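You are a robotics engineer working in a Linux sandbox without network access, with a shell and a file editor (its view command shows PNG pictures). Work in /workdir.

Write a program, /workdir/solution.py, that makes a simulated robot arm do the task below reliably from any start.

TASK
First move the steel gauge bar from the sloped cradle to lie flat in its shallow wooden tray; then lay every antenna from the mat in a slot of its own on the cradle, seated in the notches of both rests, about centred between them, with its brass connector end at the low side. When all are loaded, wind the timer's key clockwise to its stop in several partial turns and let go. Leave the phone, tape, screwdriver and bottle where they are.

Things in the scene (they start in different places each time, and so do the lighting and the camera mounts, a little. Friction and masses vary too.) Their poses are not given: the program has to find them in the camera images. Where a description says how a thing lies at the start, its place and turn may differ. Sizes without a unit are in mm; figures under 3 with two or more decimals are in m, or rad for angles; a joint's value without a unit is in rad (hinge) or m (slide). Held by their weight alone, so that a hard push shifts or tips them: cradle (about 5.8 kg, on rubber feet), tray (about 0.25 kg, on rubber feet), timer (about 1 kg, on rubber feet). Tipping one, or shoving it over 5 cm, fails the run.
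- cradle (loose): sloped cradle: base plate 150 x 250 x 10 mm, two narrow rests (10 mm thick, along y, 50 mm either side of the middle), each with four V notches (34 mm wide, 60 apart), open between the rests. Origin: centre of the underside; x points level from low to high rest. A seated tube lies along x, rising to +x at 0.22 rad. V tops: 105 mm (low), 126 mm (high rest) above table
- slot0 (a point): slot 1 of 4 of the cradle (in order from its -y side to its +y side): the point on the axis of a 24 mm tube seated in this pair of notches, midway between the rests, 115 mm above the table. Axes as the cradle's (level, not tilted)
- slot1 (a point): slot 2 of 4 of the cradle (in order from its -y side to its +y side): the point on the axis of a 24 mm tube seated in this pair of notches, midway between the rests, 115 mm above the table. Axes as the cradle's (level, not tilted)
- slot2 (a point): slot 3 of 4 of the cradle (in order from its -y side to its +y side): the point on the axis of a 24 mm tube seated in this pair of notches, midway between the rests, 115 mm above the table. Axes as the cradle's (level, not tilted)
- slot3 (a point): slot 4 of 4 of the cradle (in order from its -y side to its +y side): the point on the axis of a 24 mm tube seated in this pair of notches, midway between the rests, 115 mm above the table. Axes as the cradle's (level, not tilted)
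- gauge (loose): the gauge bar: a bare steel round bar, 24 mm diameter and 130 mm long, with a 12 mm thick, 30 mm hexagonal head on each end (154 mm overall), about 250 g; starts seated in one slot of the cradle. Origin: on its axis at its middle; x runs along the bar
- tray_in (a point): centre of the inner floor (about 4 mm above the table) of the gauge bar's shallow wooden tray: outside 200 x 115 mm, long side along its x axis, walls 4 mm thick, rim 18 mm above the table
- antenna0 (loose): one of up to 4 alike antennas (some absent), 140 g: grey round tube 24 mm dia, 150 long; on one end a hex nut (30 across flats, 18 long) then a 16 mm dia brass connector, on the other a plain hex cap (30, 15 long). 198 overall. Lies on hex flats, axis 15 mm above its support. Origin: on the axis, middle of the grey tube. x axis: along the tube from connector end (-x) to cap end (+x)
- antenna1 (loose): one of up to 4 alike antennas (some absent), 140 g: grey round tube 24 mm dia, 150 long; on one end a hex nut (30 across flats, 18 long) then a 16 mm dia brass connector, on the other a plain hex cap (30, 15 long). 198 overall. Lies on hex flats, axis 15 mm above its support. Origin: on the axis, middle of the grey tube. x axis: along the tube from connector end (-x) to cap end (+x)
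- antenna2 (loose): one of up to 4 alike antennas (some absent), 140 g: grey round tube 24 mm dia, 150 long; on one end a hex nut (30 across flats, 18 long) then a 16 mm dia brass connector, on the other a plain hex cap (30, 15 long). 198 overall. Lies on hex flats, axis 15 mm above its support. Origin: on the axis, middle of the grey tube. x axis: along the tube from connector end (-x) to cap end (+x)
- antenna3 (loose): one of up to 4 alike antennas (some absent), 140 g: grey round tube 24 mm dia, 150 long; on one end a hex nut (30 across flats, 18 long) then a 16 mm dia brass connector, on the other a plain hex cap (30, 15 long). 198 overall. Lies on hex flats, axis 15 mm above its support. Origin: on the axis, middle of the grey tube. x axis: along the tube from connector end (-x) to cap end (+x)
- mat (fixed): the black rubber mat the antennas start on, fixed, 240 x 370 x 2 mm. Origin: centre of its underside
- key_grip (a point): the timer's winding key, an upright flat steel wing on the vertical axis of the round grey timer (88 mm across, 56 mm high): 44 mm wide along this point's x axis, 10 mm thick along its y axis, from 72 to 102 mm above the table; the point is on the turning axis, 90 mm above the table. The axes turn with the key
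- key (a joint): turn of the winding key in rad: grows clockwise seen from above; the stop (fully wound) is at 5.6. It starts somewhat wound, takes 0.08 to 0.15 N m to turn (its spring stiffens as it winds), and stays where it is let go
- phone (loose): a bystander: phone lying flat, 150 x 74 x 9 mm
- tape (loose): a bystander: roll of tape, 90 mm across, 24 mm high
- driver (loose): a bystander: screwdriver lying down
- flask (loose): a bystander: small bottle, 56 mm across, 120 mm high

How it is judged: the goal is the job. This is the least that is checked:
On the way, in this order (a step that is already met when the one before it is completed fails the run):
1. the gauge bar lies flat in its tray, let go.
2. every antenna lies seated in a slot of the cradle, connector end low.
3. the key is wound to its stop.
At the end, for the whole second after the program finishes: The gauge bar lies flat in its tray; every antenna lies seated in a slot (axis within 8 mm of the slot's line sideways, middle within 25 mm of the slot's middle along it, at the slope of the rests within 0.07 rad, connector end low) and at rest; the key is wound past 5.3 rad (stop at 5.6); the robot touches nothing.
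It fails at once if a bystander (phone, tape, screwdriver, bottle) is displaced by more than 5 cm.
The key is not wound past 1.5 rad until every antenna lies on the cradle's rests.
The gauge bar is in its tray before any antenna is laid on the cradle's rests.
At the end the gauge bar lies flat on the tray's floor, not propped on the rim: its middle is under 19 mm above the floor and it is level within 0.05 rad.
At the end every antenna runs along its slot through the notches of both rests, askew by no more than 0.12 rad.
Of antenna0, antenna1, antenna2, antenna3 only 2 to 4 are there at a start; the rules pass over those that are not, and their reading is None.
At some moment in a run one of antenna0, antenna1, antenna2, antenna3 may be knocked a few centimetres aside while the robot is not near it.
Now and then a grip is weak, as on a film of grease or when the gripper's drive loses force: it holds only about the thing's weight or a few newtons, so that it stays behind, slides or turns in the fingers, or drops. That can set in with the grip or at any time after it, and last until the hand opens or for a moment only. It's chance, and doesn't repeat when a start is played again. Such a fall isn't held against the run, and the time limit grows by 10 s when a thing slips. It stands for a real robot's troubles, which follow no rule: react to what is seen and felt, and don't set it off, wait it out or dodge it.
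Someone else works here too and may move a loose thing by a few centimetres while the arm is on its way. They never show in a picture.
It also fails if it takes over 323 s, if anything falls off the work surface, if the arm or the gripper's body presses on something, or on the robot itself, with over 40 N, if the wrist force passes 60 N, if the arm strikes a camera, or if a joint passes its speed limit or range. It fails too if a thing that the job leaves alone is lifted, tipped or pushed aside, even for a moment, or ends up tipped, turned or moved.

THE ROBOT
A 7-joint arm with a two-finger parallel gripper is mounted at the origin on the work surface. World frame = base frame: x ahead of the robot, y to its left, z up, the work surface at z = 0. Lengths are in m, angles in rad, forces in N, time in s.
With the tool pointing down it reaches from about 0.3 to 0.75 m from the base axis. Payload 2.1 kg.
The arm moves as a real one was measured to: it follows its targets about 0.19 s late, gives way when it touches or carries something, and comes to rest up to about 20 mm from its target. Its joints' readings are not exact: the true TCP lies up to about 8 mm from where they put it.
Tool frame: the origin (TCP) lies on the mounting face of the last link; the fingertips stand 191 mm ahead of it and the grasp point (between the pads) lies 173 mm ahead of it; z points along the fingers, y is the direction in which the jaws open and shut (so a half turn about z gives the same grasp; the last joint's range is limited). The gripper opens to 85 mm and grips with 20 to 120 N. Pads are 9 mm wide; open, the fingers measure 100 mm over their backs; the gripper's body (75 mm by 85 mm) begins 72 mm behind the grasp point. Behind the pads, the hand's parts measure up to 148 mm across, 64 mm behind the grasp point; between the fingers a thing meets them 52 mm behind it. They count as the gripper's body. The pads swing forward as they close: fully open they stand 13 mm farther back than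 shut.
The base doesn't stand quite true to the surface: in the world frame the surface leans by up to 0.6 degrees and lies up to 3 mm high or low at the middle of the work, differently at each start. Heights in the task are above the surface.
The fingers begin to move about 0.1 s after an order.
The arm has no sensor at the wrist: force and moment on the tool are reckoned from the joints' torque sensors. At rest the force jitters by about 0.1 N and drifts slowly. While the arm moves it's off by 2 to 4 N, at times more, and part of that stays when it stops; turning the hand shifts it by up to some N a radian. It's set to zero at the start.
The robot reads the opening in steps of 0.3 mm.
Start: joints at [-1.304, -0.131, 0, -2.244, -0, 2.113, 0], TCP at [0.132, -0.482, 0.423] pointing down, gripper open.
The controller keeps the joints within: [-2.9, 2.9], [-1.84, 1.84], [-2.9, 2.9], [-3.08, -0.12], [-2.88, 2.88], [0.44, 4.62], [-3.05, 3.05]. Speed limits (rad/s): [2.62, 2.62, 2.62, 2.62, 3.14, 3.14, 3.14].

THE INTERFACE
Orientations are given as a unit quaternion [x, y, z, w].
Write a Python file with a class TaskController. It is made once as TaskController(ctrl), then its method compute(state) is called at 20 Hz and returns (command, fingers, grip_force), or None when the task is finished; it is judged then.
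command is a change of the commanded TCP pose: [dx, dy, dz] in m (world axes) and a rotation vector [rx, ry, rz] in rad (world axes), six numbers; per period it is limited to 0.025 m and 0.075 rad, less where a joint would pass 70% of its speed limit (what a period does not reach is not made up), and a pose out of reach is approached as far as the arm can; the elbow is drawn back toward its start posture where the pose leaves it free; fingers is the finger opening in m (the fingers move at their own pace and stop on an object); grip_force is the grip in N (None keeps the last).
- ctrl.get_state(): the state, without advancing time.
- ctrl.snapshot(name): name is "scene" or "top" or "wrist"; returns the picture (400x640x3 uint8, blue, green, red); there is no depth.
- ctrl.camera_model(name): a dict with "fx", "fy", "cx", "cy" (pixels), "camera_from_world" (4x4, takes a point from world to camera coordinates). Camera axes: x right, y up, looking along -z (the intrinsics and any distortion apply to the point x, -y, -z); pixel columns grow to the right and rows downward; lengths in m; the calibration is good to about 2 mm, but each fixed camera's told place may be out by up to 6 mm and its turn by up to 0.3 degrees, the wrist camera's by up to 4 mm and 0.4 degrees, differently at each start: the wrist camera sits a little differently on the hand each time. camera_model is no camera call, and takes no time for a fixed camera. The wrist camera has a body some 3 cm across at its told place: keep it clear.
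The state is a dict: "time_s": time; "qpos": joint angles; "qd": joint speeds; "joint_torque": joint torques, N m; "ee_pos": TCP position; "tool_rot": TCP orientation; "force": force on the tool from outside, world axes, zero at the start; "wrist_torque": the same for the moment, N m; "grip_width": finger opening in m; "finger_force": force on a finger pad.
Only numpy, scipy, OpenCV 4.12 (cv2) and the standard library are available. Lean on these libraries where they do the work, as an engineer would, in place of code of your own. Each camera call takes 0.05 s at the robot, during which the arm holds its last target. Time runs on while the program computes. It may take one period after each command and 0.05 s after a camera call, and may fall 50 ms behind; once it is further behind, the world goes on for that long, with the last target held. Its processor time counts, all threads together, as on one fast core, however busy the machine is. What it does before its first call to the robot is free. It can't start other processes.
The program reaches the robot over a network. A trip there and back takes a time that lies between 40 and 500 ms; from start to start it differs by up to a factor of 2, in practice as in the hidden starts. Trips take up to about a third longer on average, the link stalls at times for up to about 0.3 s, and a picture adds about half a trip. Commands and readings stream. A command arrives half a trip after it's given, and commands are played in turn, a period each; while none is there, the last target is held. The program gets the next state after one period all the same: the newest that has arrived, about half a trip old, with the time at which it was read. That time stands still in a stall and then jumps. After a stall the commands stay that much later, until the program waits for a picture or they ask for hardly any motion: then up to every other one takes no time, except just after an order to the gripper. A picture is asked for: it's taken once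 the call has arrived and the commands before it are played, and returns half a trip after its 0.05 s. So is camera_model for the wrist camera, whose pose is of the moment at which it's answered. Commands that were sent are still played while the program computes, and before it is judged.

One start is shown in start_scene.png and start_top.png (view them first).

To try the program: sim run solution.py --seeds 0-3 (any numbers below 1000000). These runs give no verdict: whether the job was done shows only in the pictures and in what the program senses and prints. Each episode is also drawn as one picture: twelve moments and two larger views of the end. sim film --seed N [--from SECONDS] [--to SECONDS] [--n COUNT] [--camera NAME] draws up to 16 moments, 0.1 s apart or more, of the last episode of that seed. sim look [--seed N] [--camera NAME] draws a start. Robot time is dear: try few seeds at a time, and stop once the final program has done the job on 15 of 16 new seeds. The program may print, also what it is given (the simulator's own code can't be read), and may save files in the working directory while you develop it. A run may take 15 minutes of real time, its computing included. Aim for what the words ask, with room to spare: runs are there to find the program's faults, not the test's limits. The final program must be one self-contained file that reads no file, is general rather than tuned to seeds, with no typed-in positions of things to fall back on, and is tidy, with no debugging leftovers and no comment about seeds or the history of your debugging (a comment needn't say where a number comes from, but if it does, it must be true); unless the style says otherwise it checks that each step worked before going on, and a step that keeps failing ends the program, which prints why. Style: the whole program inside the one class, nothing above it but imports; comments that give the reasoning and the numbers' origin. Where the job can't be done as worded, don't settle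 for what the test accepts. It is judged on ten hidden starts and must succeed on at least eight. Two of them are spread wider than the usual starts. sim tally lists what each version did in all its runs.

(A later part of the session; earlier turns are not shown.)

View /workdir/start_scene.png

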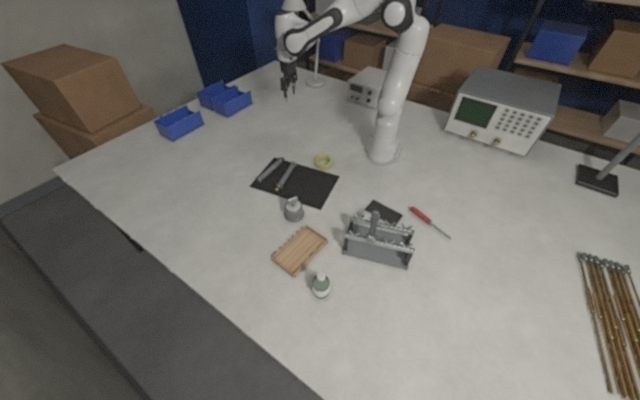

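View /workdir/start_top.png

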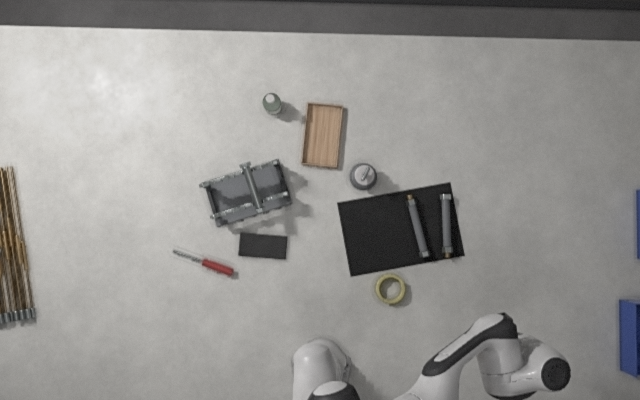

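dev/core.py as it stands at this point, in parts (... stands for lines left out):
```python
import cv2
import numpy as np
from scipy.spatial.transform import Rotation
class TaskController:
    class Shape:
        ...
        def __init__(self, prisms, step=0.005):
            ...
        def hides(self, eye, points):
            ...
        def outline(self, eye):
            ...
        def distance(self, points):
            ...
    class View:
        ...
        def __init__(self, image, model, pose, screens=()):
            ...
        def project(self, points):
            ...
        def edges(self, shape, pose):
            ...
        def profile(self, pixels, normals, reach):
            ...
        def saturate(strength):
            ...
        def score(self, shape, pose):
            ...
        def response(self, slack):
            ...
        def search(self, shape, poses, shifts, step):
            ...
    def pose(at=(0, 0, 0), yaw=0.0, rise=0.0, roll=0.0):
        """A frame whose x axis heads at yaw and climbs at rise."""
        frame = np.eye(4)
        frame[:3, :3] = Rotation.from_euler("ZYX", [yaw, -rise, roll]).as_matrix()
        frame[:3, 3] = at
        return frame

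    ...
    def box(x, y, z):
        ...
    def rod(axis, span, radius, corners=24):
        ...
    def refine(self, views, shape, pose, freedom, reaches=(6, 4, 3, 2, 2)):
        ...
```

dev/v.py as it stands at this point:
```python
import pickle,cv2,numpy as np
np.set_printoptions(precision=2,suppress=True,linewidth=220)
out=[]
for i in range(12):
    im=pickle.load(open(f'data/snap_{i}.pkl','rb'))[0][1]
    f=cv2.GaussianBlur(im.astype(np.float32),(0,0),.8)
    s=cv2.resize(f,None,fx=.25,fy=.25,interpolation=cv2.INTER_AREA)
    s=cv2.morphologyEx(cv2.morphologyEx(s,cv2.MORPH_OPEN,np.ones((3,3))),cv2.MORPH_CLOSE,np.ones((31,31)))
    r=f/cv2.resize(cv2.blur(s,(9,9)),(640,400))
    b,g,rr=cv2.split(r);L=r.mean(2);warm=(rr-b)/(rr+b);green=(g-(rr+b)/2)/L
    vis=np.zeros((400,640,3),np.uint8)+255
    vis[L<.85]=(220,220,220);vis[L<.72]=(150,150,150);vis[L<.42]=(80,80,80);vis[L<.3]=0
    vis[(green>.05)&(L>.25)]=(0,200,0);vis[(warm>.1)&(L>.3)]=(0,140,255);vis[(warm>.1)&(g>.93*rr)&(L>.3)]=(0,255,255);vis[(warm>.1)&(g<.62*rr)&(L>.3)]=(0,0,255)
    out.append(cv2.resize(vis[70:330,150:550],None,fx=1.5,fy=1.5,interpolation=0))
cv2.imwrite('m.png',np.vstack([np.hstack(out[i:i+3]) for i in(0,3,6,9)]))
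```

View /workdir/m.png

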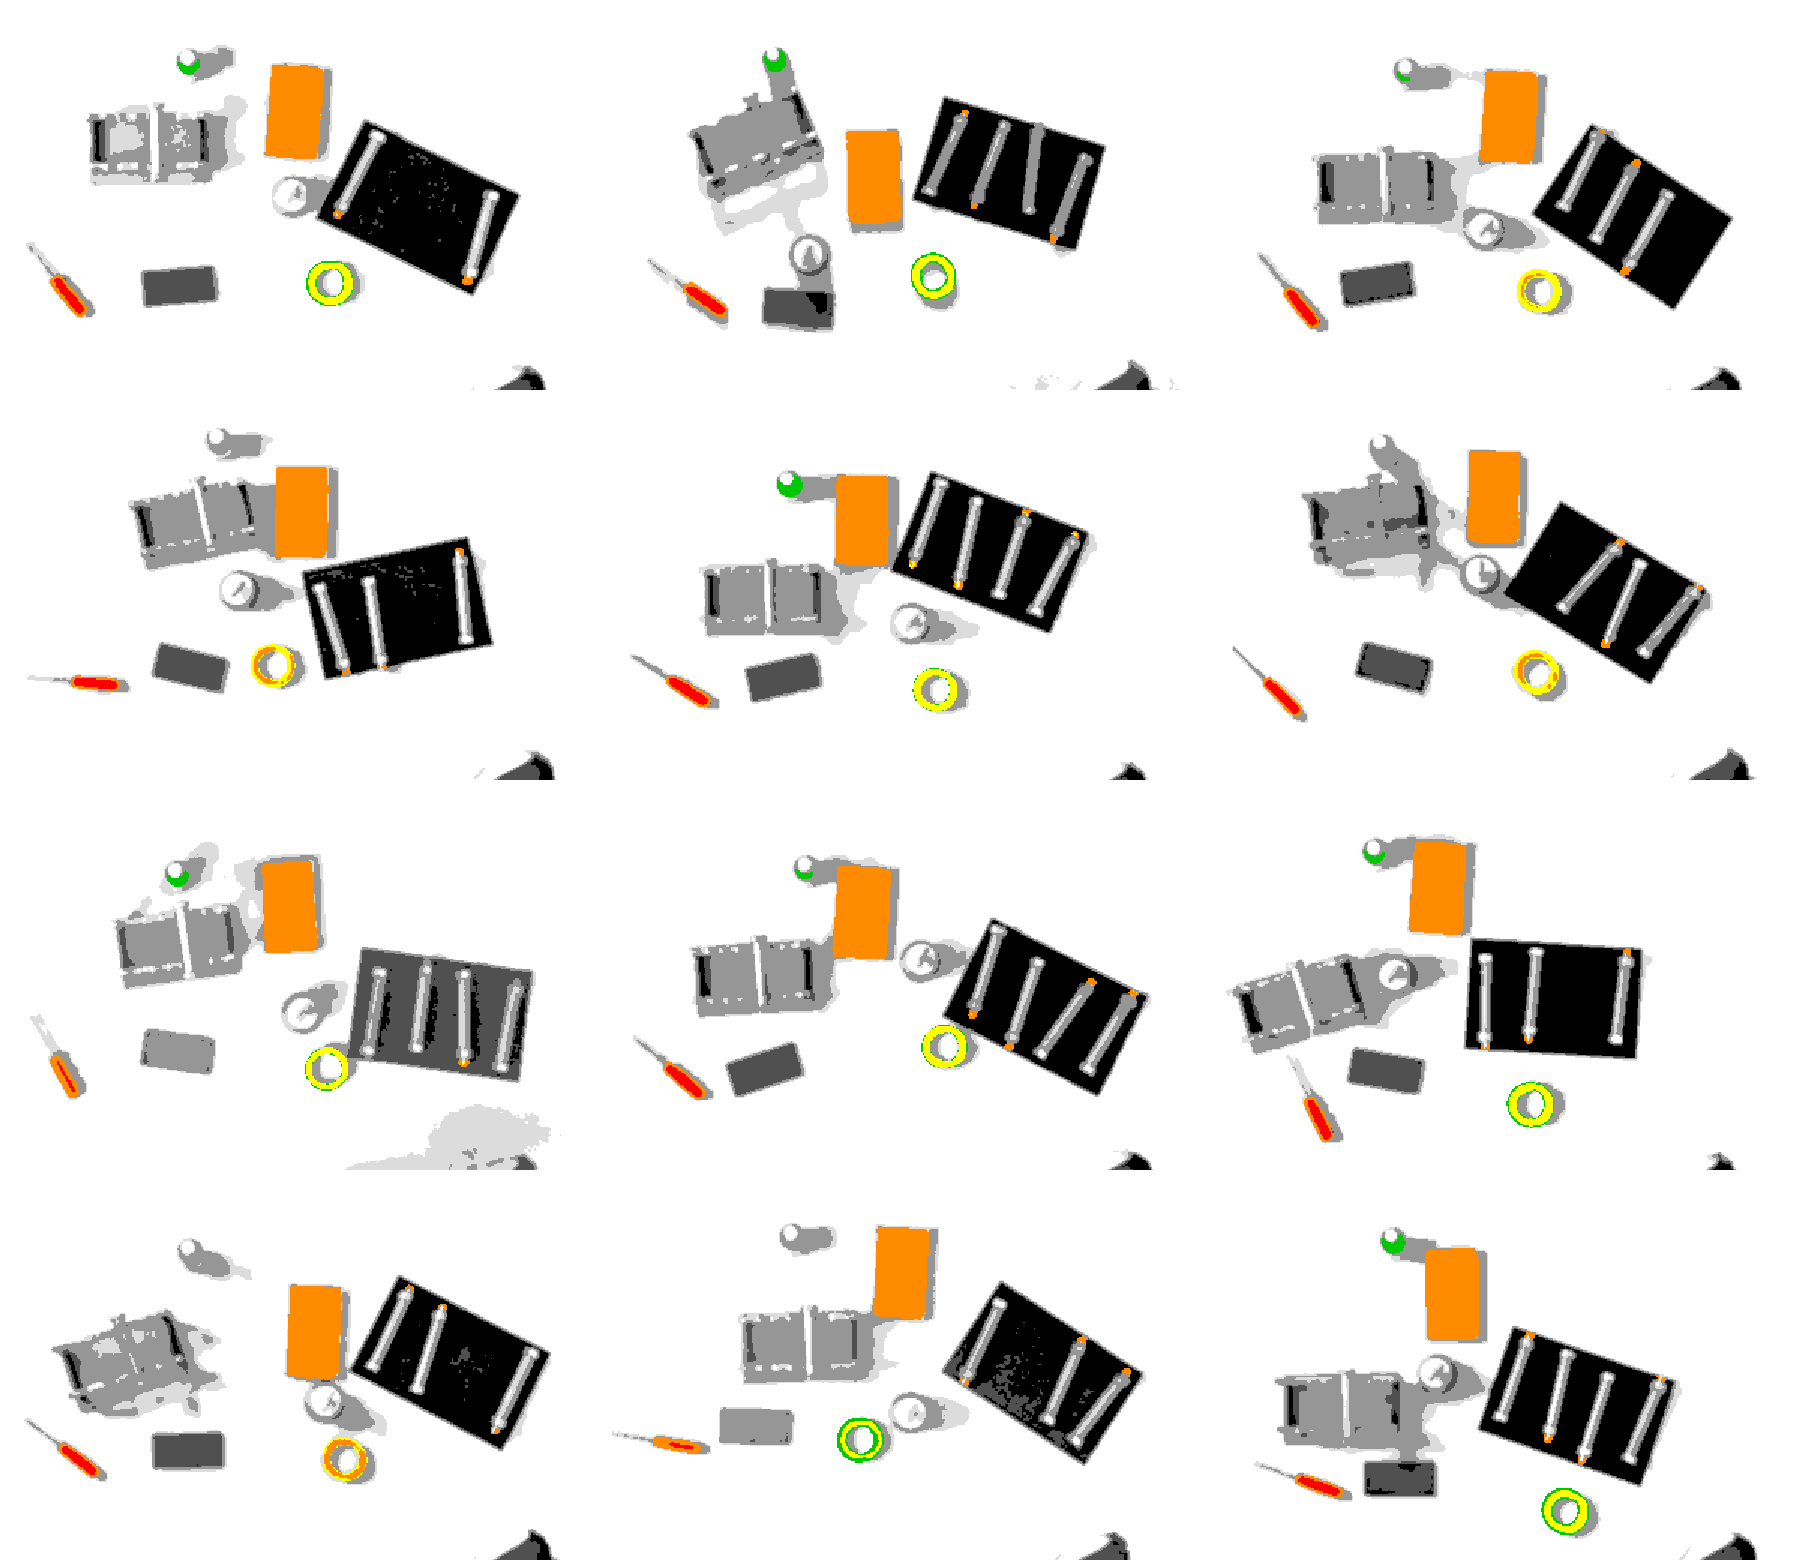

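```bash
cd /workdir; cat > dev/p1.py <<'E'
from collections import deque
from itertools import islice, product

import cv2
import numpy as np
from scipy.spatial.transform import Rotation


class TaskController:
    """Stows the gauge bar, loads the antennas into the cradle and winds the timer.

    Things are found by fitting the edges of simple solid models to the pictures. The top camera says roughly
    where things are. The wrist camera measures again just before every contact: that cancels most of the arm's
    own error, and catches things that were moved meanwhile. The job is written as generators that yield one
    command per period.

    The hand frame has its origin at the grasp point, x along a held bar and z back up the fingers.
    A goal is that frame's (x, y, z, yaw, rise). Solids are sized in mm, everything else in m and rad.
    """

    SLOPE = 0.22
    SLOTS = (-0.09, -0.03, 0.03, 0.09)
    CRUISE = 0.205  # grasp point height at which a held bar clears a seated antenna's cap (152 mm) by 28 mm
    HOVER = 0.045  # height above a contact for the last look: fingertips clear a bar's heads by 18 mm
    DEPTH = 0.008  # a bar is held this far past the grasp point, which keeps the tips 5 mm off its support
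    BALANCE = -0.006  # an antenna's centre of mass along its axis, estimated from its parts' volumes
    WRIST_RANGE = 2.85  # hand yaw either side of the arm's bearing; the last joint ends at 3.05
    TIME_LIMIT = 323

    # How far a fit may stray from its start (x, y, z, then turns about them), as standard deviations.
    STANDING = (0.02, 0.02, 0.008, 0.012, 0.012, 0.3)  # the table's lean is at most 0.6 degrees
    FROM_AFAR = (0.02, 0.02, 0.001, 0.002, 0.002, 0.3)  # the top camera cannot tell height
    LYING = (0.02, 0.02, 0.01, 0.1, 0.03, 0.3)
    ASKEW = (0.02, 0.02, 0.02, 0.3, 0.2, 0.3)
    HELD = (0.02, 0.001, 0.002, 0.2, 0.1, 0.01)  # the pads fix the side position and the yaw

    class Failure(Exception):
        """A step keeps failing, so the job ends."""

    class Dropped(Exception):
        """The fingers have lost what they held."""

    class Shape:
        """A union of convex prisms, with points sampled along their edges."""

        def __init__(self, prisms, step):
            """A prism is (section, extent, rounding); rounding 1 rounds its side edges and 2 its rims too."""
            planes, self.first, points, tangents, sides = [], [], [], [], []
            for section, extent, rounding in prisms:
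                n, base = len(section), len(planes)
                self.first.append(base)
                rims = np.roll(section, -1, 0) - section
                normals = np.vstack([np.cross(rims, extent), [np.cross(rims[0], rims[1])] * 2])
                anchors = np.vstack([section, section[0], section[0] + extent])
                outward = np.sign((normals * (anchors - section.mean(0) - extent / 2)).sum(1))
                normals *= (outward / np.linalg.norm(normals, axis=1))[:, None]
                planes += list(np.c_[normals, -(normals * anchors).sum(1)])
                for i in range(n):
                    for start, run, other, rounded in ((section[i], rims[i], n, rounding > 1),
                                                       (section[i] + extent, rims[i], n + 1, rounding > 1),
                                                       (section[i], extent, (i - 1) % n, rounding > 0)):
                        length = np.linalg.norm(run)
                        count = max(round(length / step), 1)
                        points += [start + run * (k + 0.5) / count for k in range(count)]
                        tangents += [run / length] * count
                        sides += [(base + i, base + other) if rounded else (-1, -1)] * count
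            self.planes, self.points = np.array(planes, np.float32), np.array(points)
            self.tangents, self.sides = np.array(tangents), np.array(sides)
            self.cargo = {}  # (shape, relative pose) of things that lie on this one and hide parts of it

        def heights(self, points):
            """Height of each point over each face."""
            return cv2.gemm(np.c_[points, np.ones(len(points))].astype(np.float32), self.planes, 1, None, 0,
                            flags=cv2.GEMM_2_T)

        def hides(self, pose, eye, points):
            """Which sight lines cross this shape at pose. It is shrunk 0.2 mm so that its own front edges show."""
            heights = self.heights((np.vstack([eye, points]) - pose[:3, 3]) @ pose[:3, :3]) + 0.0002
            at_eye, at_end = heights[0], heights[1:]
            crossing = at_eye / (at_eye - at_end + 1e-12)
            enter = np.where(at_eye > 0, np.where(at_end < 0, crossing, 2), 0)
            leave = np.where((at_eye <= 0) & (at_end > 0), crossing, 1)
            return (np.maximum.reduceat(enter, self.first, 1) < np.minimum.reduceat(leave, self.first, 1)).any(1)

        def outline(self, pose, eye, screens):
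            """Indices of the edge points that show from eye. A rounded edge shows only as a silhouette."""
            front = self.heights([(eye - pose[:3, 3]) @ pose[:3, :3]])[0] > 0
            shown = np.flatnonzero((self.sides[:, 0] < 0) | (front[self.sides[:, 0]] != front[self.sides[:, 1]]))
            for shape, at in [(self, pose), *screens, *((load, pose @ on) for load, on in self.cargo.values())]:
                shown = shown[~shape.hides(at, eye, self.cloud(pose, shown))]
            return shown

        def cloud(self, pose, which=slice(None)):
            return self.points[which] @ pose[:3, :3].T + pose[:3, 3]

        def clearance(self, pose, points):
            """Least distance (never overstated) from this shape at pose to the points; negative if one is inside."""
            local = (points - pose[:3, 3]) @ pose[:3, :3]
            local = np.vstack([local[np.abs(local).max(1) < 0.2], [0.2, 0.2, 0.2]])
            return float(np.maximum.reduceat(self.heights(local), self.first, 1).min())

    class View:
        """A picture with its camera, in which shapes are found by their edges."""

        def __init__(self, image, model, pose, screens=(), colour_only=False):
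            """screens are (shape, pose) pairs known to stand in the way."""
            self.image, self.model, self.pose, self.screens = image, model, pose, list(screens)
            lens = np.array([[model["fx"], 0, model["cx"]], [0, model["fy"], model["cy"]], [0, 0, 1]])
            self.matrix = lens @ np.diag([1.0, -1.0, -1.0]) @ np.linalg.inv(pose)[:3]
            self.eye, self.responses = pose[:3, 3], {}
            # The square root evens out edge contrast between lit and shaded parts.
            root = cv2.GaussianBlur(np.sqrt(image.astype(np.float32)), (0, 0), 0.8)
            grey, warm = cv2.split(cv2.transform(root, np.float32([[1 / 3, 1 / 3, 1 / 3], [-1, 0, 1]])))
            # Red over blue, less the tint of the light: 0 on grey things, about 0.3 on brass and wood.
            self.warmth = warm / (grey + 2) - np.median(warm[::8, ::8] / (grey[::8, ::8] + 2))
            layer = 12 * self.warmth if colour_only else grey
            self.gradient = cv2.merge([cv2.Sobel(layer, cv2.CV_32F, *order, scale=1 / 8) for order in ((1, 0), (0, 1))])

        def in_colour(self):
            """The same view with edges of colour only, which leaves out shadows and wood grain."""
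            return type(self)(self.image, self.model, self.pose, self.screens, colour_only=True)

        def project(self, points):
            image = points @ self.matrix[:, :3].T + self.matrix[:, 3]
            return image[..., :2] / np.maximum(image[..., 2:], 0.01)

        def lift(self, mask, height):
            """World points at a given height that the mask's pixels show."""
            rows, columns = np.nonzero(mask)
            rays = np.c_[columns, rows, np.ones(len(rows))] @ np.linalg.inv(self.matrix[:, :3]).T
            return self.eye + rays * (height - self.eye[2]) / rays[:, 2:]

        def frames(self, points):
            pixels = self.project(points)
            return ((pixels > 3) & (pixels < np.array(self.image.shape[1::-1]) - 4)).all(1)

        def sample(self, layer, points):
            """A picture layer's values at world points."""
            if len(points) == 0:
                return np.zeros(0)
            return cv2.remap(layer, self.project(points)[None].astype(np.float32), None, cv2.INTER_LINEAR)[0]

        def warmth_at(self, points):
            """Warmth at those of the points that are in sight."""
            seen = self.frames(points)
            for shape, at in self.screens:
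                seen &= ~shape.hides(at, self.eye, points)
            return self.sample(self.warmth, points[seen])

        def outline(self, shape, pose):
            shown = shape.outline(pose, self.eye, self.screens)
            return shown[self.frames(shape.cloud(pose, shown))]

        def edges(self, shape, pose, shown):
            """World points, pixels and pixel normals of the shown edge points."""
            points = shape.cloud(pose, shown)
            pixels = self.project(points)
            along = self.project(points + 1e-4 * shape.tangents[shown] @ pose[:3, :3].T) - pixels
            return points, pixels, along[:, ::-1] * [-1, 1] / (np.linalg.norm(along, axis=1, keepdims=True) + 1e-12)

        def profile(self, pixels, normals, reach):
            """Strength of the picture's edges square to each normal, from -reach to reach pixels along it."""
            at = (pixels[:, None] + np.arange(-reach, reach + 1)[:, None] * normals[:, None]).astype(np.float32)
            gradient = cv2.remap(self.gradient, at, None, cv2.INTER_LINEAR)
            across = np.abs((gradient * normals[:, None]).sum(2))
            return across * (across / (np.linalg.norm(gradient, axis=2) + 1e-6)) ** 6

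        @staticmethod
        def saturate(strength):
            """Edge strength as 0 to 1, so that one glaring edge cannot outvote many plain ones."""
            return strength ** 2 / (strength ** 2 + 0.15 ** 2)

        def score(self, shape, pose):
            """About the share of the shape's visible outline that the picture confirms."""
            shown = self.outline(shape, pose)
            if len(shown) < 30:
                return 0.0
            _, pixels, normals = self.edges(shape, pose, shown)
            return float(self.saturate(self.profile(pixels, normals, 1).max(1)).mean())

        def response(self, slack):
            """For each of 8 edge directions, how strong an edge lies within about slack pixels."""
            if slack not in self.responses:
                size, angle = cv2.cartToPolar(*cv2.split(self.gradient))
                strength, sector = (255 * self.saturate(size)).astype(np.uint8), (angle * (8 / np.pi)).astype(np.uint8) % 8
                near = (strength * ((sector == k) | (sector == (k - 1) % 8)) for k in range(8))
                spread = (cv2.dilate(layer, np.ones((slack | 1,) * 2, np.uint8)) for layer in near)
                self.responses[slack] = [cv2.GaussianBlur(layer, (0, 0), 0.5 * slack) for layer in spread]
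            return self.responses[slack]

        def search(self, shape, poses, shifts, step, apart=None):
            """Try each pose at each shift (a grid of this step); yield the distinct matches, best first."""
            pixels_per_step = step * self.model["fx"] / np.linalg.norm(poses[0][:3, 3] - self.eye)
            maps = np.stack(self.response(int(np.clip(round(0.6 * pixels_per_step), 1, 6))))
            offsets = (shifts @ self.matrix[:, :3].T).astype(np.float32)
            scores = np.zeros((len(poses), len(shifts)))
            for i, pose in enumerate(poses):
                shown = self.outline(shape, pose)
                if len(shown) >= 30:
                    shown = shown[np.linspace(0, len(shown) - 1, min(len(shown), 150)).astype(int)]
                    points, _, normals = self.edges(shape, pose, shown)
                    sector = np.rint(np.arctan2(normals[:, 1], normals[:, 0]) * 8 / np.pi).astype(np.int32) % 8
                    image = (points @ self.matrix[:, :3].T + self.matrix[:, 3]).astype(np.float32)
                    u, v, w = (image[:, k] + offsets[:, k, None] for k in range(3))
                    column = (u / w + 0.5).astype(np.int32).clip(0, maps.shape[2] - 1)
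                    row = (v / w + 0.5).astype(np.int32).clip(0, maps.shape[1] - 1)
                    scores[i] = maps.take((sector * maps.shape[1] + row) * maps.shape[2] + column).mean(1)
            given = np.zeros((0, 6))
            for index in np.argsort(-scores, axis=None)[:3000]:
                pose = poses[index // len(shifts)].copy()
                pose[:3, 3] += shifts[index % len(shifts)]
                ends = np.r_[pose[:3, 3] - 0.07 * pose[:3, 0], pose[:3, 3] + 0.07 * pose[:3, 0]]
                if (np.abs(given - ends).max(1, initial=0) > (apart or 2.2 * step)).all():
                    given = np.vstack([given, ends])
                    yield pose

        def refine(self, shape, start, freedom, reaches=(6, 4, 3, 2, 2)):
            """Fit a shape's edges to the nearest picture edges, paired anew at each Gauss-Newton step."""
            pose, stiffness, shown = start.copy(), 1 / np.array(freedom) ** 2, self.outline(shape, start)
            for reach in reaches if len(shown) >= 30 else ():
                points, pixels, normals = self.edges(shape, pose, shown)
                strength = self.profile(pixels, normals, reach + 1)
                inner, offsets = strength[:, 1:-1], np.arange(-reach, reach + 1)
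                merit = self.saturate(inner) * (inner >= strength[:, :-2]) * (inner >= strength[:, 2:])
                merit = merit * np.exp(-0.5 * (offsets / reach) ** 2)
                rows, best = np.arange(len(points)), merit.argmax(1)
                before, peak, after = (strength[rows, best + k] for k in range(3))
                miss = offsets[best] + np.clip(0.5 * (after - before) / (2 * peak - before - after + 1e-6), -0.5, 0.5)
                # Neighbouring samples err together, so each counts as good to 2 pixels only.
                trust = merit[rows, best] / (1 + (2 * miss / reach) ** 2) / 2.0 ** 2
                moves = [np.broadcast_to(axis, points.shape) for axis in pose[:3, :3].T]
                moves += [np.cross(axis, points - pose[:3, 3]) for axis in pose[:3, :3].T]
                jacobian = ((self.project(points + 1e-5 * np.array(moves)) - pixels) * normals).sum(2) / 1e-5
                drift = np.linalg.inv(start) @ pose
                drift = np.r_[drift[:3, 3], Rotation.from_matrix(drift[:3, :3]).as_rotvec()]
                change = np.linalg.solve((jacobian * trust) @ jacobian.T + np.diag(stiffness),
                                         (jacobian * trust) @ miss - stiffness * drift)
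                pose[:3, 3] += pose[:3, :3] @ change[:3]
                pose[:3, :3] = pose[:3, :3] @ Rotation.from_rotvec(change[3:]).as_matrix()
            return pose

        def find(self, shape, poses, shifts, step, freedom, tries=4):
            """The best refined match and its score."""
            reaches = (2, 2, 1) if self.eye[2] > 1 else (6, 4, 3, 2, 2)
            fits = [self.refine(shape, pose, freedom, reaches)
                    for pose in islice(self.search(shape, poses, shifts, step), tries)]
            return max(((pose, self.score(shape, pose)) for pose in fits), key=lambda fit: fit[1])

    # ------------------------------------------------------------------ geometry

    @staticmethod
    def pose(at=(0, 0, 0), yaw=0.0, rise=0.0, roll=0.0):
        """A frame whose x axis heads at yaw and climbs at rise."""
        frame = np.eye(4)
        frame[:3, :3] = Rotation.from_euler("ZYX", [yaw, -rise, roll]).as_matrix()
        frame[:3, 3] = at
        return frame

    @staticmethod
    def heading(pose):
        """Yaw and rise of a frame's x axis."""
        return np.arctan2(pose[1, 0], pose[0, 0]), np.arcsin(np.clip(pose[2, 0], -1, 1))

    @staticmethod
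    def wrap(angle, period=2 * np.pi):
        return (angle + period / 2) % period - period / 2

    @staticmethod
    def spread(reach, step):
        return step * np.arange(-round(reach / step), round(reach / step) + 1)

    def grid(self, reach, step):
        return np.array(list(product(self.spread(reach, step), self.spread(reach, step), [0])))

    @staticmethod
    def box(x, y, z, rounding=0):
        section = [(x[0], y[0], z[0]), (x[1], y[0], z[0]), (x[1], y[1], z[0]), (x[0], y[1], z[0])]
        return np.array(section) / 1000, np.array([0, 0, z[1] - z[0]]) / 1000, rounding

    @staticmethod
    def rod(axis, span, radius, rounding, corners=24):
        """A regular prism about the x (0) or z (2) axis."""
        turn = np.arange(corners) * 2 * np.pi / corners
        section = np.c_[np.full(corners, span[0]), radius * np.cos(turn), radius * np.sin(turn)]
        return np.roll(section, axis, 1) / 1000, np.eye(3)[axis] * (span[1] - span[0]) / 1000, rounding

    def build_shapes(self):
        """Sizes are the task's where it gives them; the others were measured in the camera pictures."""
        shape, box, rod = self.Shape, self.box, self.rod

        def head(span):
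            return rod(0, span, 15 / np.cos(np.pi / 6), 0, corners=6)

        self.gauge_shape = shape([rod(0, (-65, 65), 12, 1), head((-77, -65)), head((65, 77))], 0.003)
        self.antenna_shape = shape([rod(0, (-75, 75), 12, 1), head((-93, -75)), head((75, 90)),
                                    rod(0, (-108, -93), 8, 1, corners=16)], 0.003)
        self.tray_shape = shape([box((-100, 100), (-57.5, 57.5), (0, 18), 2)], 0.003)
        self.mat_shape = shape([box((-120, 120), (-185, 185), (0, 2), 2)], 0.008)
        body = [rod(2, (-3, 15), 44, 2, 40), rod(2, (17, 50), 38.2, 2, 40), rod(2, (57, 58), 31.6, 2, 40)]
        self.timer_body = shape(body, 0.004)
        self.timer_shape = shape(body + [box((-21.5, 21.5), (-4.3, 4.3), (73, 101), 2)], 0.002)
        self.bottle_shape = shape([rod(2, (0, 85), 28, 2), rod(2, (105, 120), 14, 2)], 0.006)

        # The rests, each a bar with four V's on it, lean with the slope of a seated tube.
        rests, frame = [], [box((-75, 75), (-125, 125), (0, 10))]
        for x, side in product((-51, 51), (-1, 1)):
            frame.append(box((x, x + 10), (105 * side, 120 * side), (10, 84 + self.SLOPE * x)))
            for y in 1000 * np.array(self.SLOTS):
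                flank = [(x - 5, y + side * out, up) for out, up in ((0, -17), (17, 0), (19.5, -2.5), (2.5, -19.5))]
                rests.append((np.array(flank) / 1000, np.array([0.01, 0, 0]), 0))
        for side in (-1, 1):
            frame.append(box((-45, 55), (110 * side, 120 * side), (10, 28)))
            rests.append(box((51 * side - 5, 51 * side + 5), (-122.5, 122.5), (-34, -19.5)))
        lean = self.pose(rise=self.SLOPE)[:3, :3]
        rests = [(section @ lean.T + [0, 0, 0.115], lean @ extent, 0) for section, extent, _ in rests]
        self.cradle_shape = shape(frame + rests, 0.006)

        # The hand by opening in mm: pads, the knuckles behind them, the links (148 mm across when open), the body.
        self.hand_shapes = {}
        for opening in range(0, 90, 2):
            half, back = opening / 2, 13 * (max(opening - 10, 0) / 75) ** 2
            parts = [box((-38, 38), (-43, 43), (72, 160))]
            for side in (-1, 1):
                parts += [box((-5.5, 5.5), (side * half, side * (half + 8)), (back - 18, 45)),
                          box((-9, 9), (side * half, side * (half + 17)), (back + 16, 55)),
                          box((-20, 20), (side * half, side * (half + 24)), (back + 36, 72)),
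                          box((-18, 18), (side * half, side * (64 + half / 4.2)), (54, 100))]
            self.hand_shapes[opening] = shape(parts, 1)

    def hand_shape(self, opening):
        return self.hand_shapes[2 * int(np.clip(round(500 * opening), 0, 44))]

    def seat(self, slot, along=0.0):
        """Pose of a seated bar in the cradle's frame."""
        return self.pose((0, self.SLOTS[slot], 0.115), rise=self.SLOPE) @ self.pose((along, 0, 0))

    def seat_of(self, bar, along=0.018):
        """The slot in which this bar lies seated, connector low and about centred, or None."""
        for slot in range(len(self.SLOTS)):
            off = np.linalg.inv(self.cradle @ self.seat(slot)) @ bar
            if (np.abs(off[:3, 3]) < (along, 0.005, 0.007)).all() and np.abs(self.heading(off)).max() < 0.06:
                return slot
        return None

    @staticmethod
    def gap(bar, other):
        """Greatest plan distance of one bar's middle stretch from another's axis; under 24 mm they are one bar."""
        points = (bar[:3, 3] + np.outer([-0.04, 0.04], bar[:3, 0]) - other[:3, 3])[:, :2]
        axis = other[:2, 0] / np.linalg.norm(other[:2, 0])
        return np.linalg.norm(points - np.outer(np.clip(points @ axis, -0.13, 0.13), axis), axis=1).max()

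    # ------------------------------------------------------------------ seeing

    def calibrate_wrist(self, image, told):
        """The wrist camera's pose in the hand frame, shifted so that the open pads show where they are."""
        half = 500 * self.state["grip_width"] + 0.5
        pads = self.Shape([self.box((-4.5, 4.5), (side * half, side * (half + 1.5)), (-5, 35)) for side in (-1, 1)], 0.0005)
        # Only the tip edge and the far edge of each pad stand clear against the table.
        x, y, z = 1000 * pads.points.T
        clear = (np.abs(y) < half + 0.01) & ((x > 4.49) | (z < -4.99))
        pads.points, pads.tangents, pads.sides = pads.points[clear], pads.tangents[clear], pads.sides[clear]
        poses = [self.pose((0, 0, z)) for z in self.spread(0.004, 0.002)]
        seen, score = self.View(image, self.wrist_model, told).find(
            pads, poses, self.grid(0.006, 0.001), 0.001, (0.01, 0.01, 0.01, 1e-4, 1e-4, 1e-4))
        return np.linalg.inv(seen) @ told if score > 0.6 and np.linalg.norm(seen[:3, 3]) < 0.008 else told

    def top_view(self):
        return self.View(self.ctrl.snapshot("top"), self.top_model, np.linalg.inv(self.top_model["camera_from_world"]))

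    def spots(self, view, mask, height):
        """Every other pixel of a mask as world points, within the arm's reach and ahead of its base."""
        sparse = np.zeros_like(mask)
        sparse[::2, ::2] = mask[::2, ::2]
        points = view.lift(sparse, height)
        radius = np.hypot(points[:, 0], points[:, 1])
        return points[(radius > 0.24) & (radius < 0.86) & (points[:, 0] > 0.16)]

    def busy(self, view):
        """Pixels with a clear edge within 4 pixels, which takes in the middle of a bar."""
        return cv2.dilate((np.linalg.norm(view.gradient, axis=2) > 0.2).astype(np.uint8), np.ones((9, 9))) > 0

    def find_from_top(self, view, name, shape, spots, turns, least):
        if len(spots):
            middle = np.median(spots, 0) * [1, 1, 0]
            poses = [self.pose(middle, yaw) for yaw in turns]
            pose, score = view.find(shape, poses, spots * [1, 1, 0] - middle, 0.0065, self.FROM_AFAR, tries=6)
            if score > least:
                return pose
        raise self.Failure(f"the top camera does not show the {name}")

    def survey(self, view):
        """Rough poses of everything but the bars, from the top camera."""
        def covered(mask, size, share):
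            return cv2.blur(mask.astype(np.float32), (size, size)) > share

        def beside(spots, pose, x, y):
            return spots[(np.abs((spots - pose[:3, 3]) @ pose[:3, :2]) > (x, y)).any(1)]

        # Brightness relative to the bare table, which a closing wider than the mat uncovers.
        grey = cv2.cvtColor(view.image, cv2.COLOR_BGR2GRAY).astype(np.float32)
        table = cv2.morphologyEx(cv2.resize(grey, None, fx=0.25, fy=0.25, interpolation=cv2.INTER_AREA),
                                 cv2.MORPH_OPEN, np.ones((3, 3)))
        table = cv2.blur(cv2.morphologyEx(table, cv2.MORPH_CLOSE, np.ones((31, 31))), (9, 9))
        shade = grey / cv2.resize(table, grey.shape[::-1])
        coloured = (view.warmth > 0.06) & (shade > 0.3)
        half_turn = np.arange(-np.pi / 2, np.pi / 2, np.pi / 45)

        self.mat = self.find_from_top(view, "mat", self.mat_shape, self.spots(view, covered(shade < 0.6, 71, 0.55), 0),
                                      half_turn, 0.6)
        self.tray = self.find_from_top(view.in_colour(), "tray", self.tray_shape,
                                       self.spots(view, covered(coloured, 25, 0.9), 0), half_turn, 0.6)
        spots = beside(self.spots(view, covered((shade < 0.88) & ~coloured, 41, 0.7), 0.04), self.mat, 0.17, 0.23)
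        self.cradle = self.find_from_top(view, "cradle", self.cradle_shape, spots, np.r_[half_turn, half_turn + np.pi], 0.4)

        spots = self.spots(view, covered(self.busy(view), 13, 0.5) & ~covered(coloured, 35, 0.08), 0.04)
        for pose, x, y in ((self.mat, 0.13, 0.195), (self.tray, 0.11, 0.07), (self.cradle, 0.085, 0.135)):
            spots = beside(spots, pose, x, y)
        self.timer = self.find_from_top(view, "timer", self.timer_body, spots, [0], 0.4)
        bottle = self.find_from_top(view, "bottle", self.bottle_shape, beside(spots, self.timer, 0.06, 0.06), [0], 0)

        # To keep clear of: the bottle (full width up to its top), and the tape and screwdriver by their colour.
        wall = self.bottle_shape.cloud(bottle)
        low = beside(beside(self.spots(view, coloured, 0.024), self.tray, 0.11, 0.067), self.mat, 0.135, 0.185)
        self.bystanders = np.vstack([wall, wall * [1, 1, 0] + [0, 0, 0.12], low])

    def bar_score(self, view, shape, bar):
        """Edge score, less if the tube is not grey, and for an antenna more if the brass is at its connector."""
        def warmth(start, end):
            along = np.linspace(start, end, 8)
            values = view.warmth_at(bar[:3, 3] + np.outer(along, bar[:3, 0]) + [0, 0, 0.004])
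            return np.clip(values.mean() / 0.12, 0, 1) if len(values) > 3 else None

        score = view.score(shape, bar) - 0.4 * max((warmth(-0.055, 0.055) or 0) - 0.4, 0)
        if shape is self.antenna_shape:
            brass = warmth(-0.106, -0.099)
            score += (0 if brass is None else 0.2 * (brass - 0.5)) - 0.05 * (warmth(0.099, 0.106) or 0)
        return score

    def fit_bar(self, view, shape, start, freedom):
        """Pose and score of the bar near start. Its long edges fix the axis, then its heads the place along it."""
        afar = view.eye[2] > 1
        reaches, step = ((2, 2, 1), 0.003) if afar else ((6, 4, 3, 2, 2), 0.002)
        axis = view.refine(shape, start, freedom, reaches)
        slides = np.outer(self.spread(0.05, step), axis[:3, 0])
        senses = [axis, axis @ self.pose(yaw=np.pi)] if shape is self.antenna_shape else [axis]
        fits = [view.refine(shape, pose, freedom, reaches[1:])
                for sense in senses for pose in islice(view.search(shape, [sense], slides, step), 2)]
        return max(((bar, self.bar_score(view, shape, bar)) for bar in fits), key=lambda fit: fit[1])

    def bars_from_top(self, view, shape, spots, tries):
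        """Distinct (pose, score) matches of a bar with its middle on one of the spots, best first."""
        if len(spots) == 0:
            return []
        middle, fits = np.median(spots, 0), []
        poses = [self.pose(middle, yaw) for yaw in np.arange(-np.pi / 2, np.pi / 2, np.pi / 45)]
        starts = []
        for start in view.search(shape, poses, spots - middle, 0.0065):
            if all(self.gap(start, other) > 0.012 for other in starts):
                starts.append(start)
                fits.append(self.fit_bar(view, shape, start, self.FROM_AFAR))
                if len(starts) == tries:
                    break
        distinct = []
        for bar, score in sorted(fits, key=lambda fit: -fit[1]):
            if all(self.gap(bar, other) > 0.026 for other, _ in distinct):
                distinct.append((bar, score))
        return distinct

    def antennas_on_mat(self, view):
        spots = self.spots(view, self.busy(view), 0.017)
        on_mat = (np.abs((spots - self.mat[:3, 3]) @ self.mat[:3, :2]) < (0.1, 0.22)).all(1)
        return [bar for bar, score in self.bars_from_top(view, self.antenna_shape, spots[on_mat], 8) if score > 0.6]
E
cat > dev/t1.py <<'E'
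import sys,pickle,cv2,numpy as np,time
sys.path.insert(0,'dev')
from p1 import *
cv2.setNumThreads(1)
np.set_printoptions(precision=3,suppress=True,linewidth=220)
C=TaskController;c=C();t=time.time();c.build_shapes();print(time.time()-t)
of=C.View.find
def find(s,*a,**k):
    r=of(s,*a,**k);print('%.2f(%d)'%(r[1],len(a[2])),end=' ');return r
C.View.find=find
def draw(v,items,k=2.4,gain=1.2):
    im=cv2.resize(cv2.convertScaleAbs(v.image,alpha=gain),None,fx=k,fy=k,interpolation=cv2.INTER_CUBIC)
    for sh,po in items:
        for p in v.project(sh.cloud(po,v.outline(sh,po))): cv2.circle(im,tuple(np.rint(((p+.5)*k-.5)*4).astype(int)),2,(0,0,255),-1,cv2.LINE_AA,2)
    return im
out=[]
for i in range(12):
    p=pickle.load(open(f'data/snap_{i}.pkl','rb'))[0]
    t=time.time();v=C.View(p[1],p[2],np.linalg.inv(p[2]['camera_from_world']));c.survey(v);t1=time.time()
    sp=c.spots(v,c.busy(v),.017);on=(np.abs((sp-c.mat[:3,3])@c.mat[:3,:2])<(.1,.22)).all(1)
    b=c.bars_from_top(v,c.antenna_shape,sp[on],8);t2=time.time()
    b2=c.bars_from_top(v,c.antenna_shape,sp[~on],10);t3=time.time()
    print(i,'%.2f %.2f %.2f'%(t1-t,t2-t1,t3-t2),'yaw %.2f'%c.heading(c.cradle)[0],np.array([s for _,s in b]),np.array([s for _,s in b2]))
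    im=draw(v,[(c.mat_shape,c.mat),(c.tray_shape,c.tray),(c.cradle_shape,c.cradle),(c.timer_body,c.timer)]+[(c.antenna_shape,x) for x,s in b if s>.6],1.8)
    for q in v.project(c.bystanders): cv2.circle(im,tuple((q*1.8).astype(int)),1,(255,0,0))
    out.append(im[140:570,280:950])
cv2.imwrite('m.png',np.vstack([np.hstack(out[i:i+3]) for i in(0,3,6,9)]))
E
OPENBLAS_NUM_THREADS=1 python3 dev/t1.py
```

View /workdir/m.png

```text
0.09571051597595215
0.99(1279) 0.74(180) 0.68(583) 0.89(2272) 0.79(2003) 0 0.55 0.16 0.42 yaw -0.03 [0.846 0.765 0.556 0.55 ] [0.531 0.53  0.507 0.398 0.389 0.372 0.341]
0.99(1016) 0.78(190) 0.70(1005) 0.96(2462) 0.86(2114) 1 0.56 0.19 0.40 yaw 0.33 [0.845 0.83  0.81  0.754] [0.584 0.543 0.524 0.451 0.381 0.3   0.154]
0.99(1080) 0.78(185) 0.69(661) 0.90(2435) 0.80(2088) 2 0.52 0.19 0.40 yaw 0.04 [0.827 0.803 0.788 0.508] [0.544 0.496 0.473 0.461 0.444 0.406 0.399 0.374 0.358]
0.99(1071) 0.75(175) 0.67(552) 0.95(2139) 0.82(1796) 3 0.50 0.18 0.37 yaw 0.24 [0.736 0.605 0.57  0.471] [0.696 0.638 0.593 0.56  0.432 0.382]
0.99(970) 0.75(176) 0.70(662) 0.93(2342) 0.78(2004) 4 0.49 0.18 0.35 yaw 0.02 [0.856 0.83  0.769 0.742 0.548] [0.645 0.504 0.492 0.453 0.393 0.36  0.338]
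0.98(1260) 0.75(176) 0.71(1002) 0.95(2315) 0.88(2091) 5 0.56 0.19 0.42 yaw 0.11 [0.844 0.82  0.681 0.599] [0.588 0.571 0.546 0.542 0.424 0.385 0.287]
0.99(912) 0.68(174) 0.63(1106) 0.94(2237) 0.66(1923) 6 0.54 0.19 0.40 yaw 0.17 [0.706 0.648 0.582 0.58  0.491] [0.582 0.571 0.476 0.371 0.363 0.324 0.293 0.282 0.26 ]
0.99(1059) 0.78(183) 0.71(552) 0.92(1968) 0.84(1675) 7 0.49 0.19 0.38 yaw 0.10 [0.873 0.819 0.814 0.799 0.558 0.528] [0.694 0.556 0.518 0.469 0.468 0.465 0.308]
0.99(1111) 0.74(182) 0.71(742) 0.95(2149) 0.80(1803) 8 0.53 0.18 0.39 yaw 0.31 [0.758 0.581 0.547 0.546 0.526 0.468] [0.58  0.533 0.493 0.456 0.394 0.39  0.382 0.361 0.281]
0.99(1081) 0.77(174) 0.68(818) 0.89(2774) 0.89(2628) 9 0.50 0.17 0.42 yaw 0.31 [0.824 0.782 0.774] [0.553 0.485 0.467 0.462 0.449 0.372 0.368 0.363 0.334]
0.99(1092) 0.75(172) 0.67(551) 0.93(2259) 0.75(1962) 10 0.50 0.17 0.36 yaw 0.04 [0.815 0.793 0.771 0.573 0.548] [0.632 0.527 0.478 0.465 0.408 0.4   0.398 0.367]
0.99(988) 0.76(185) 0.59(1049) 0.93(2167) 0.86(1897) 11 0.49 0.18 0.41 yaw 0.05 [0.863 0.731 0.593 0.573 0.484 0.483] [0.569 0.534 0.486 0.466 0.445 0.435 0.421 0.406 0.39  0.324]
```

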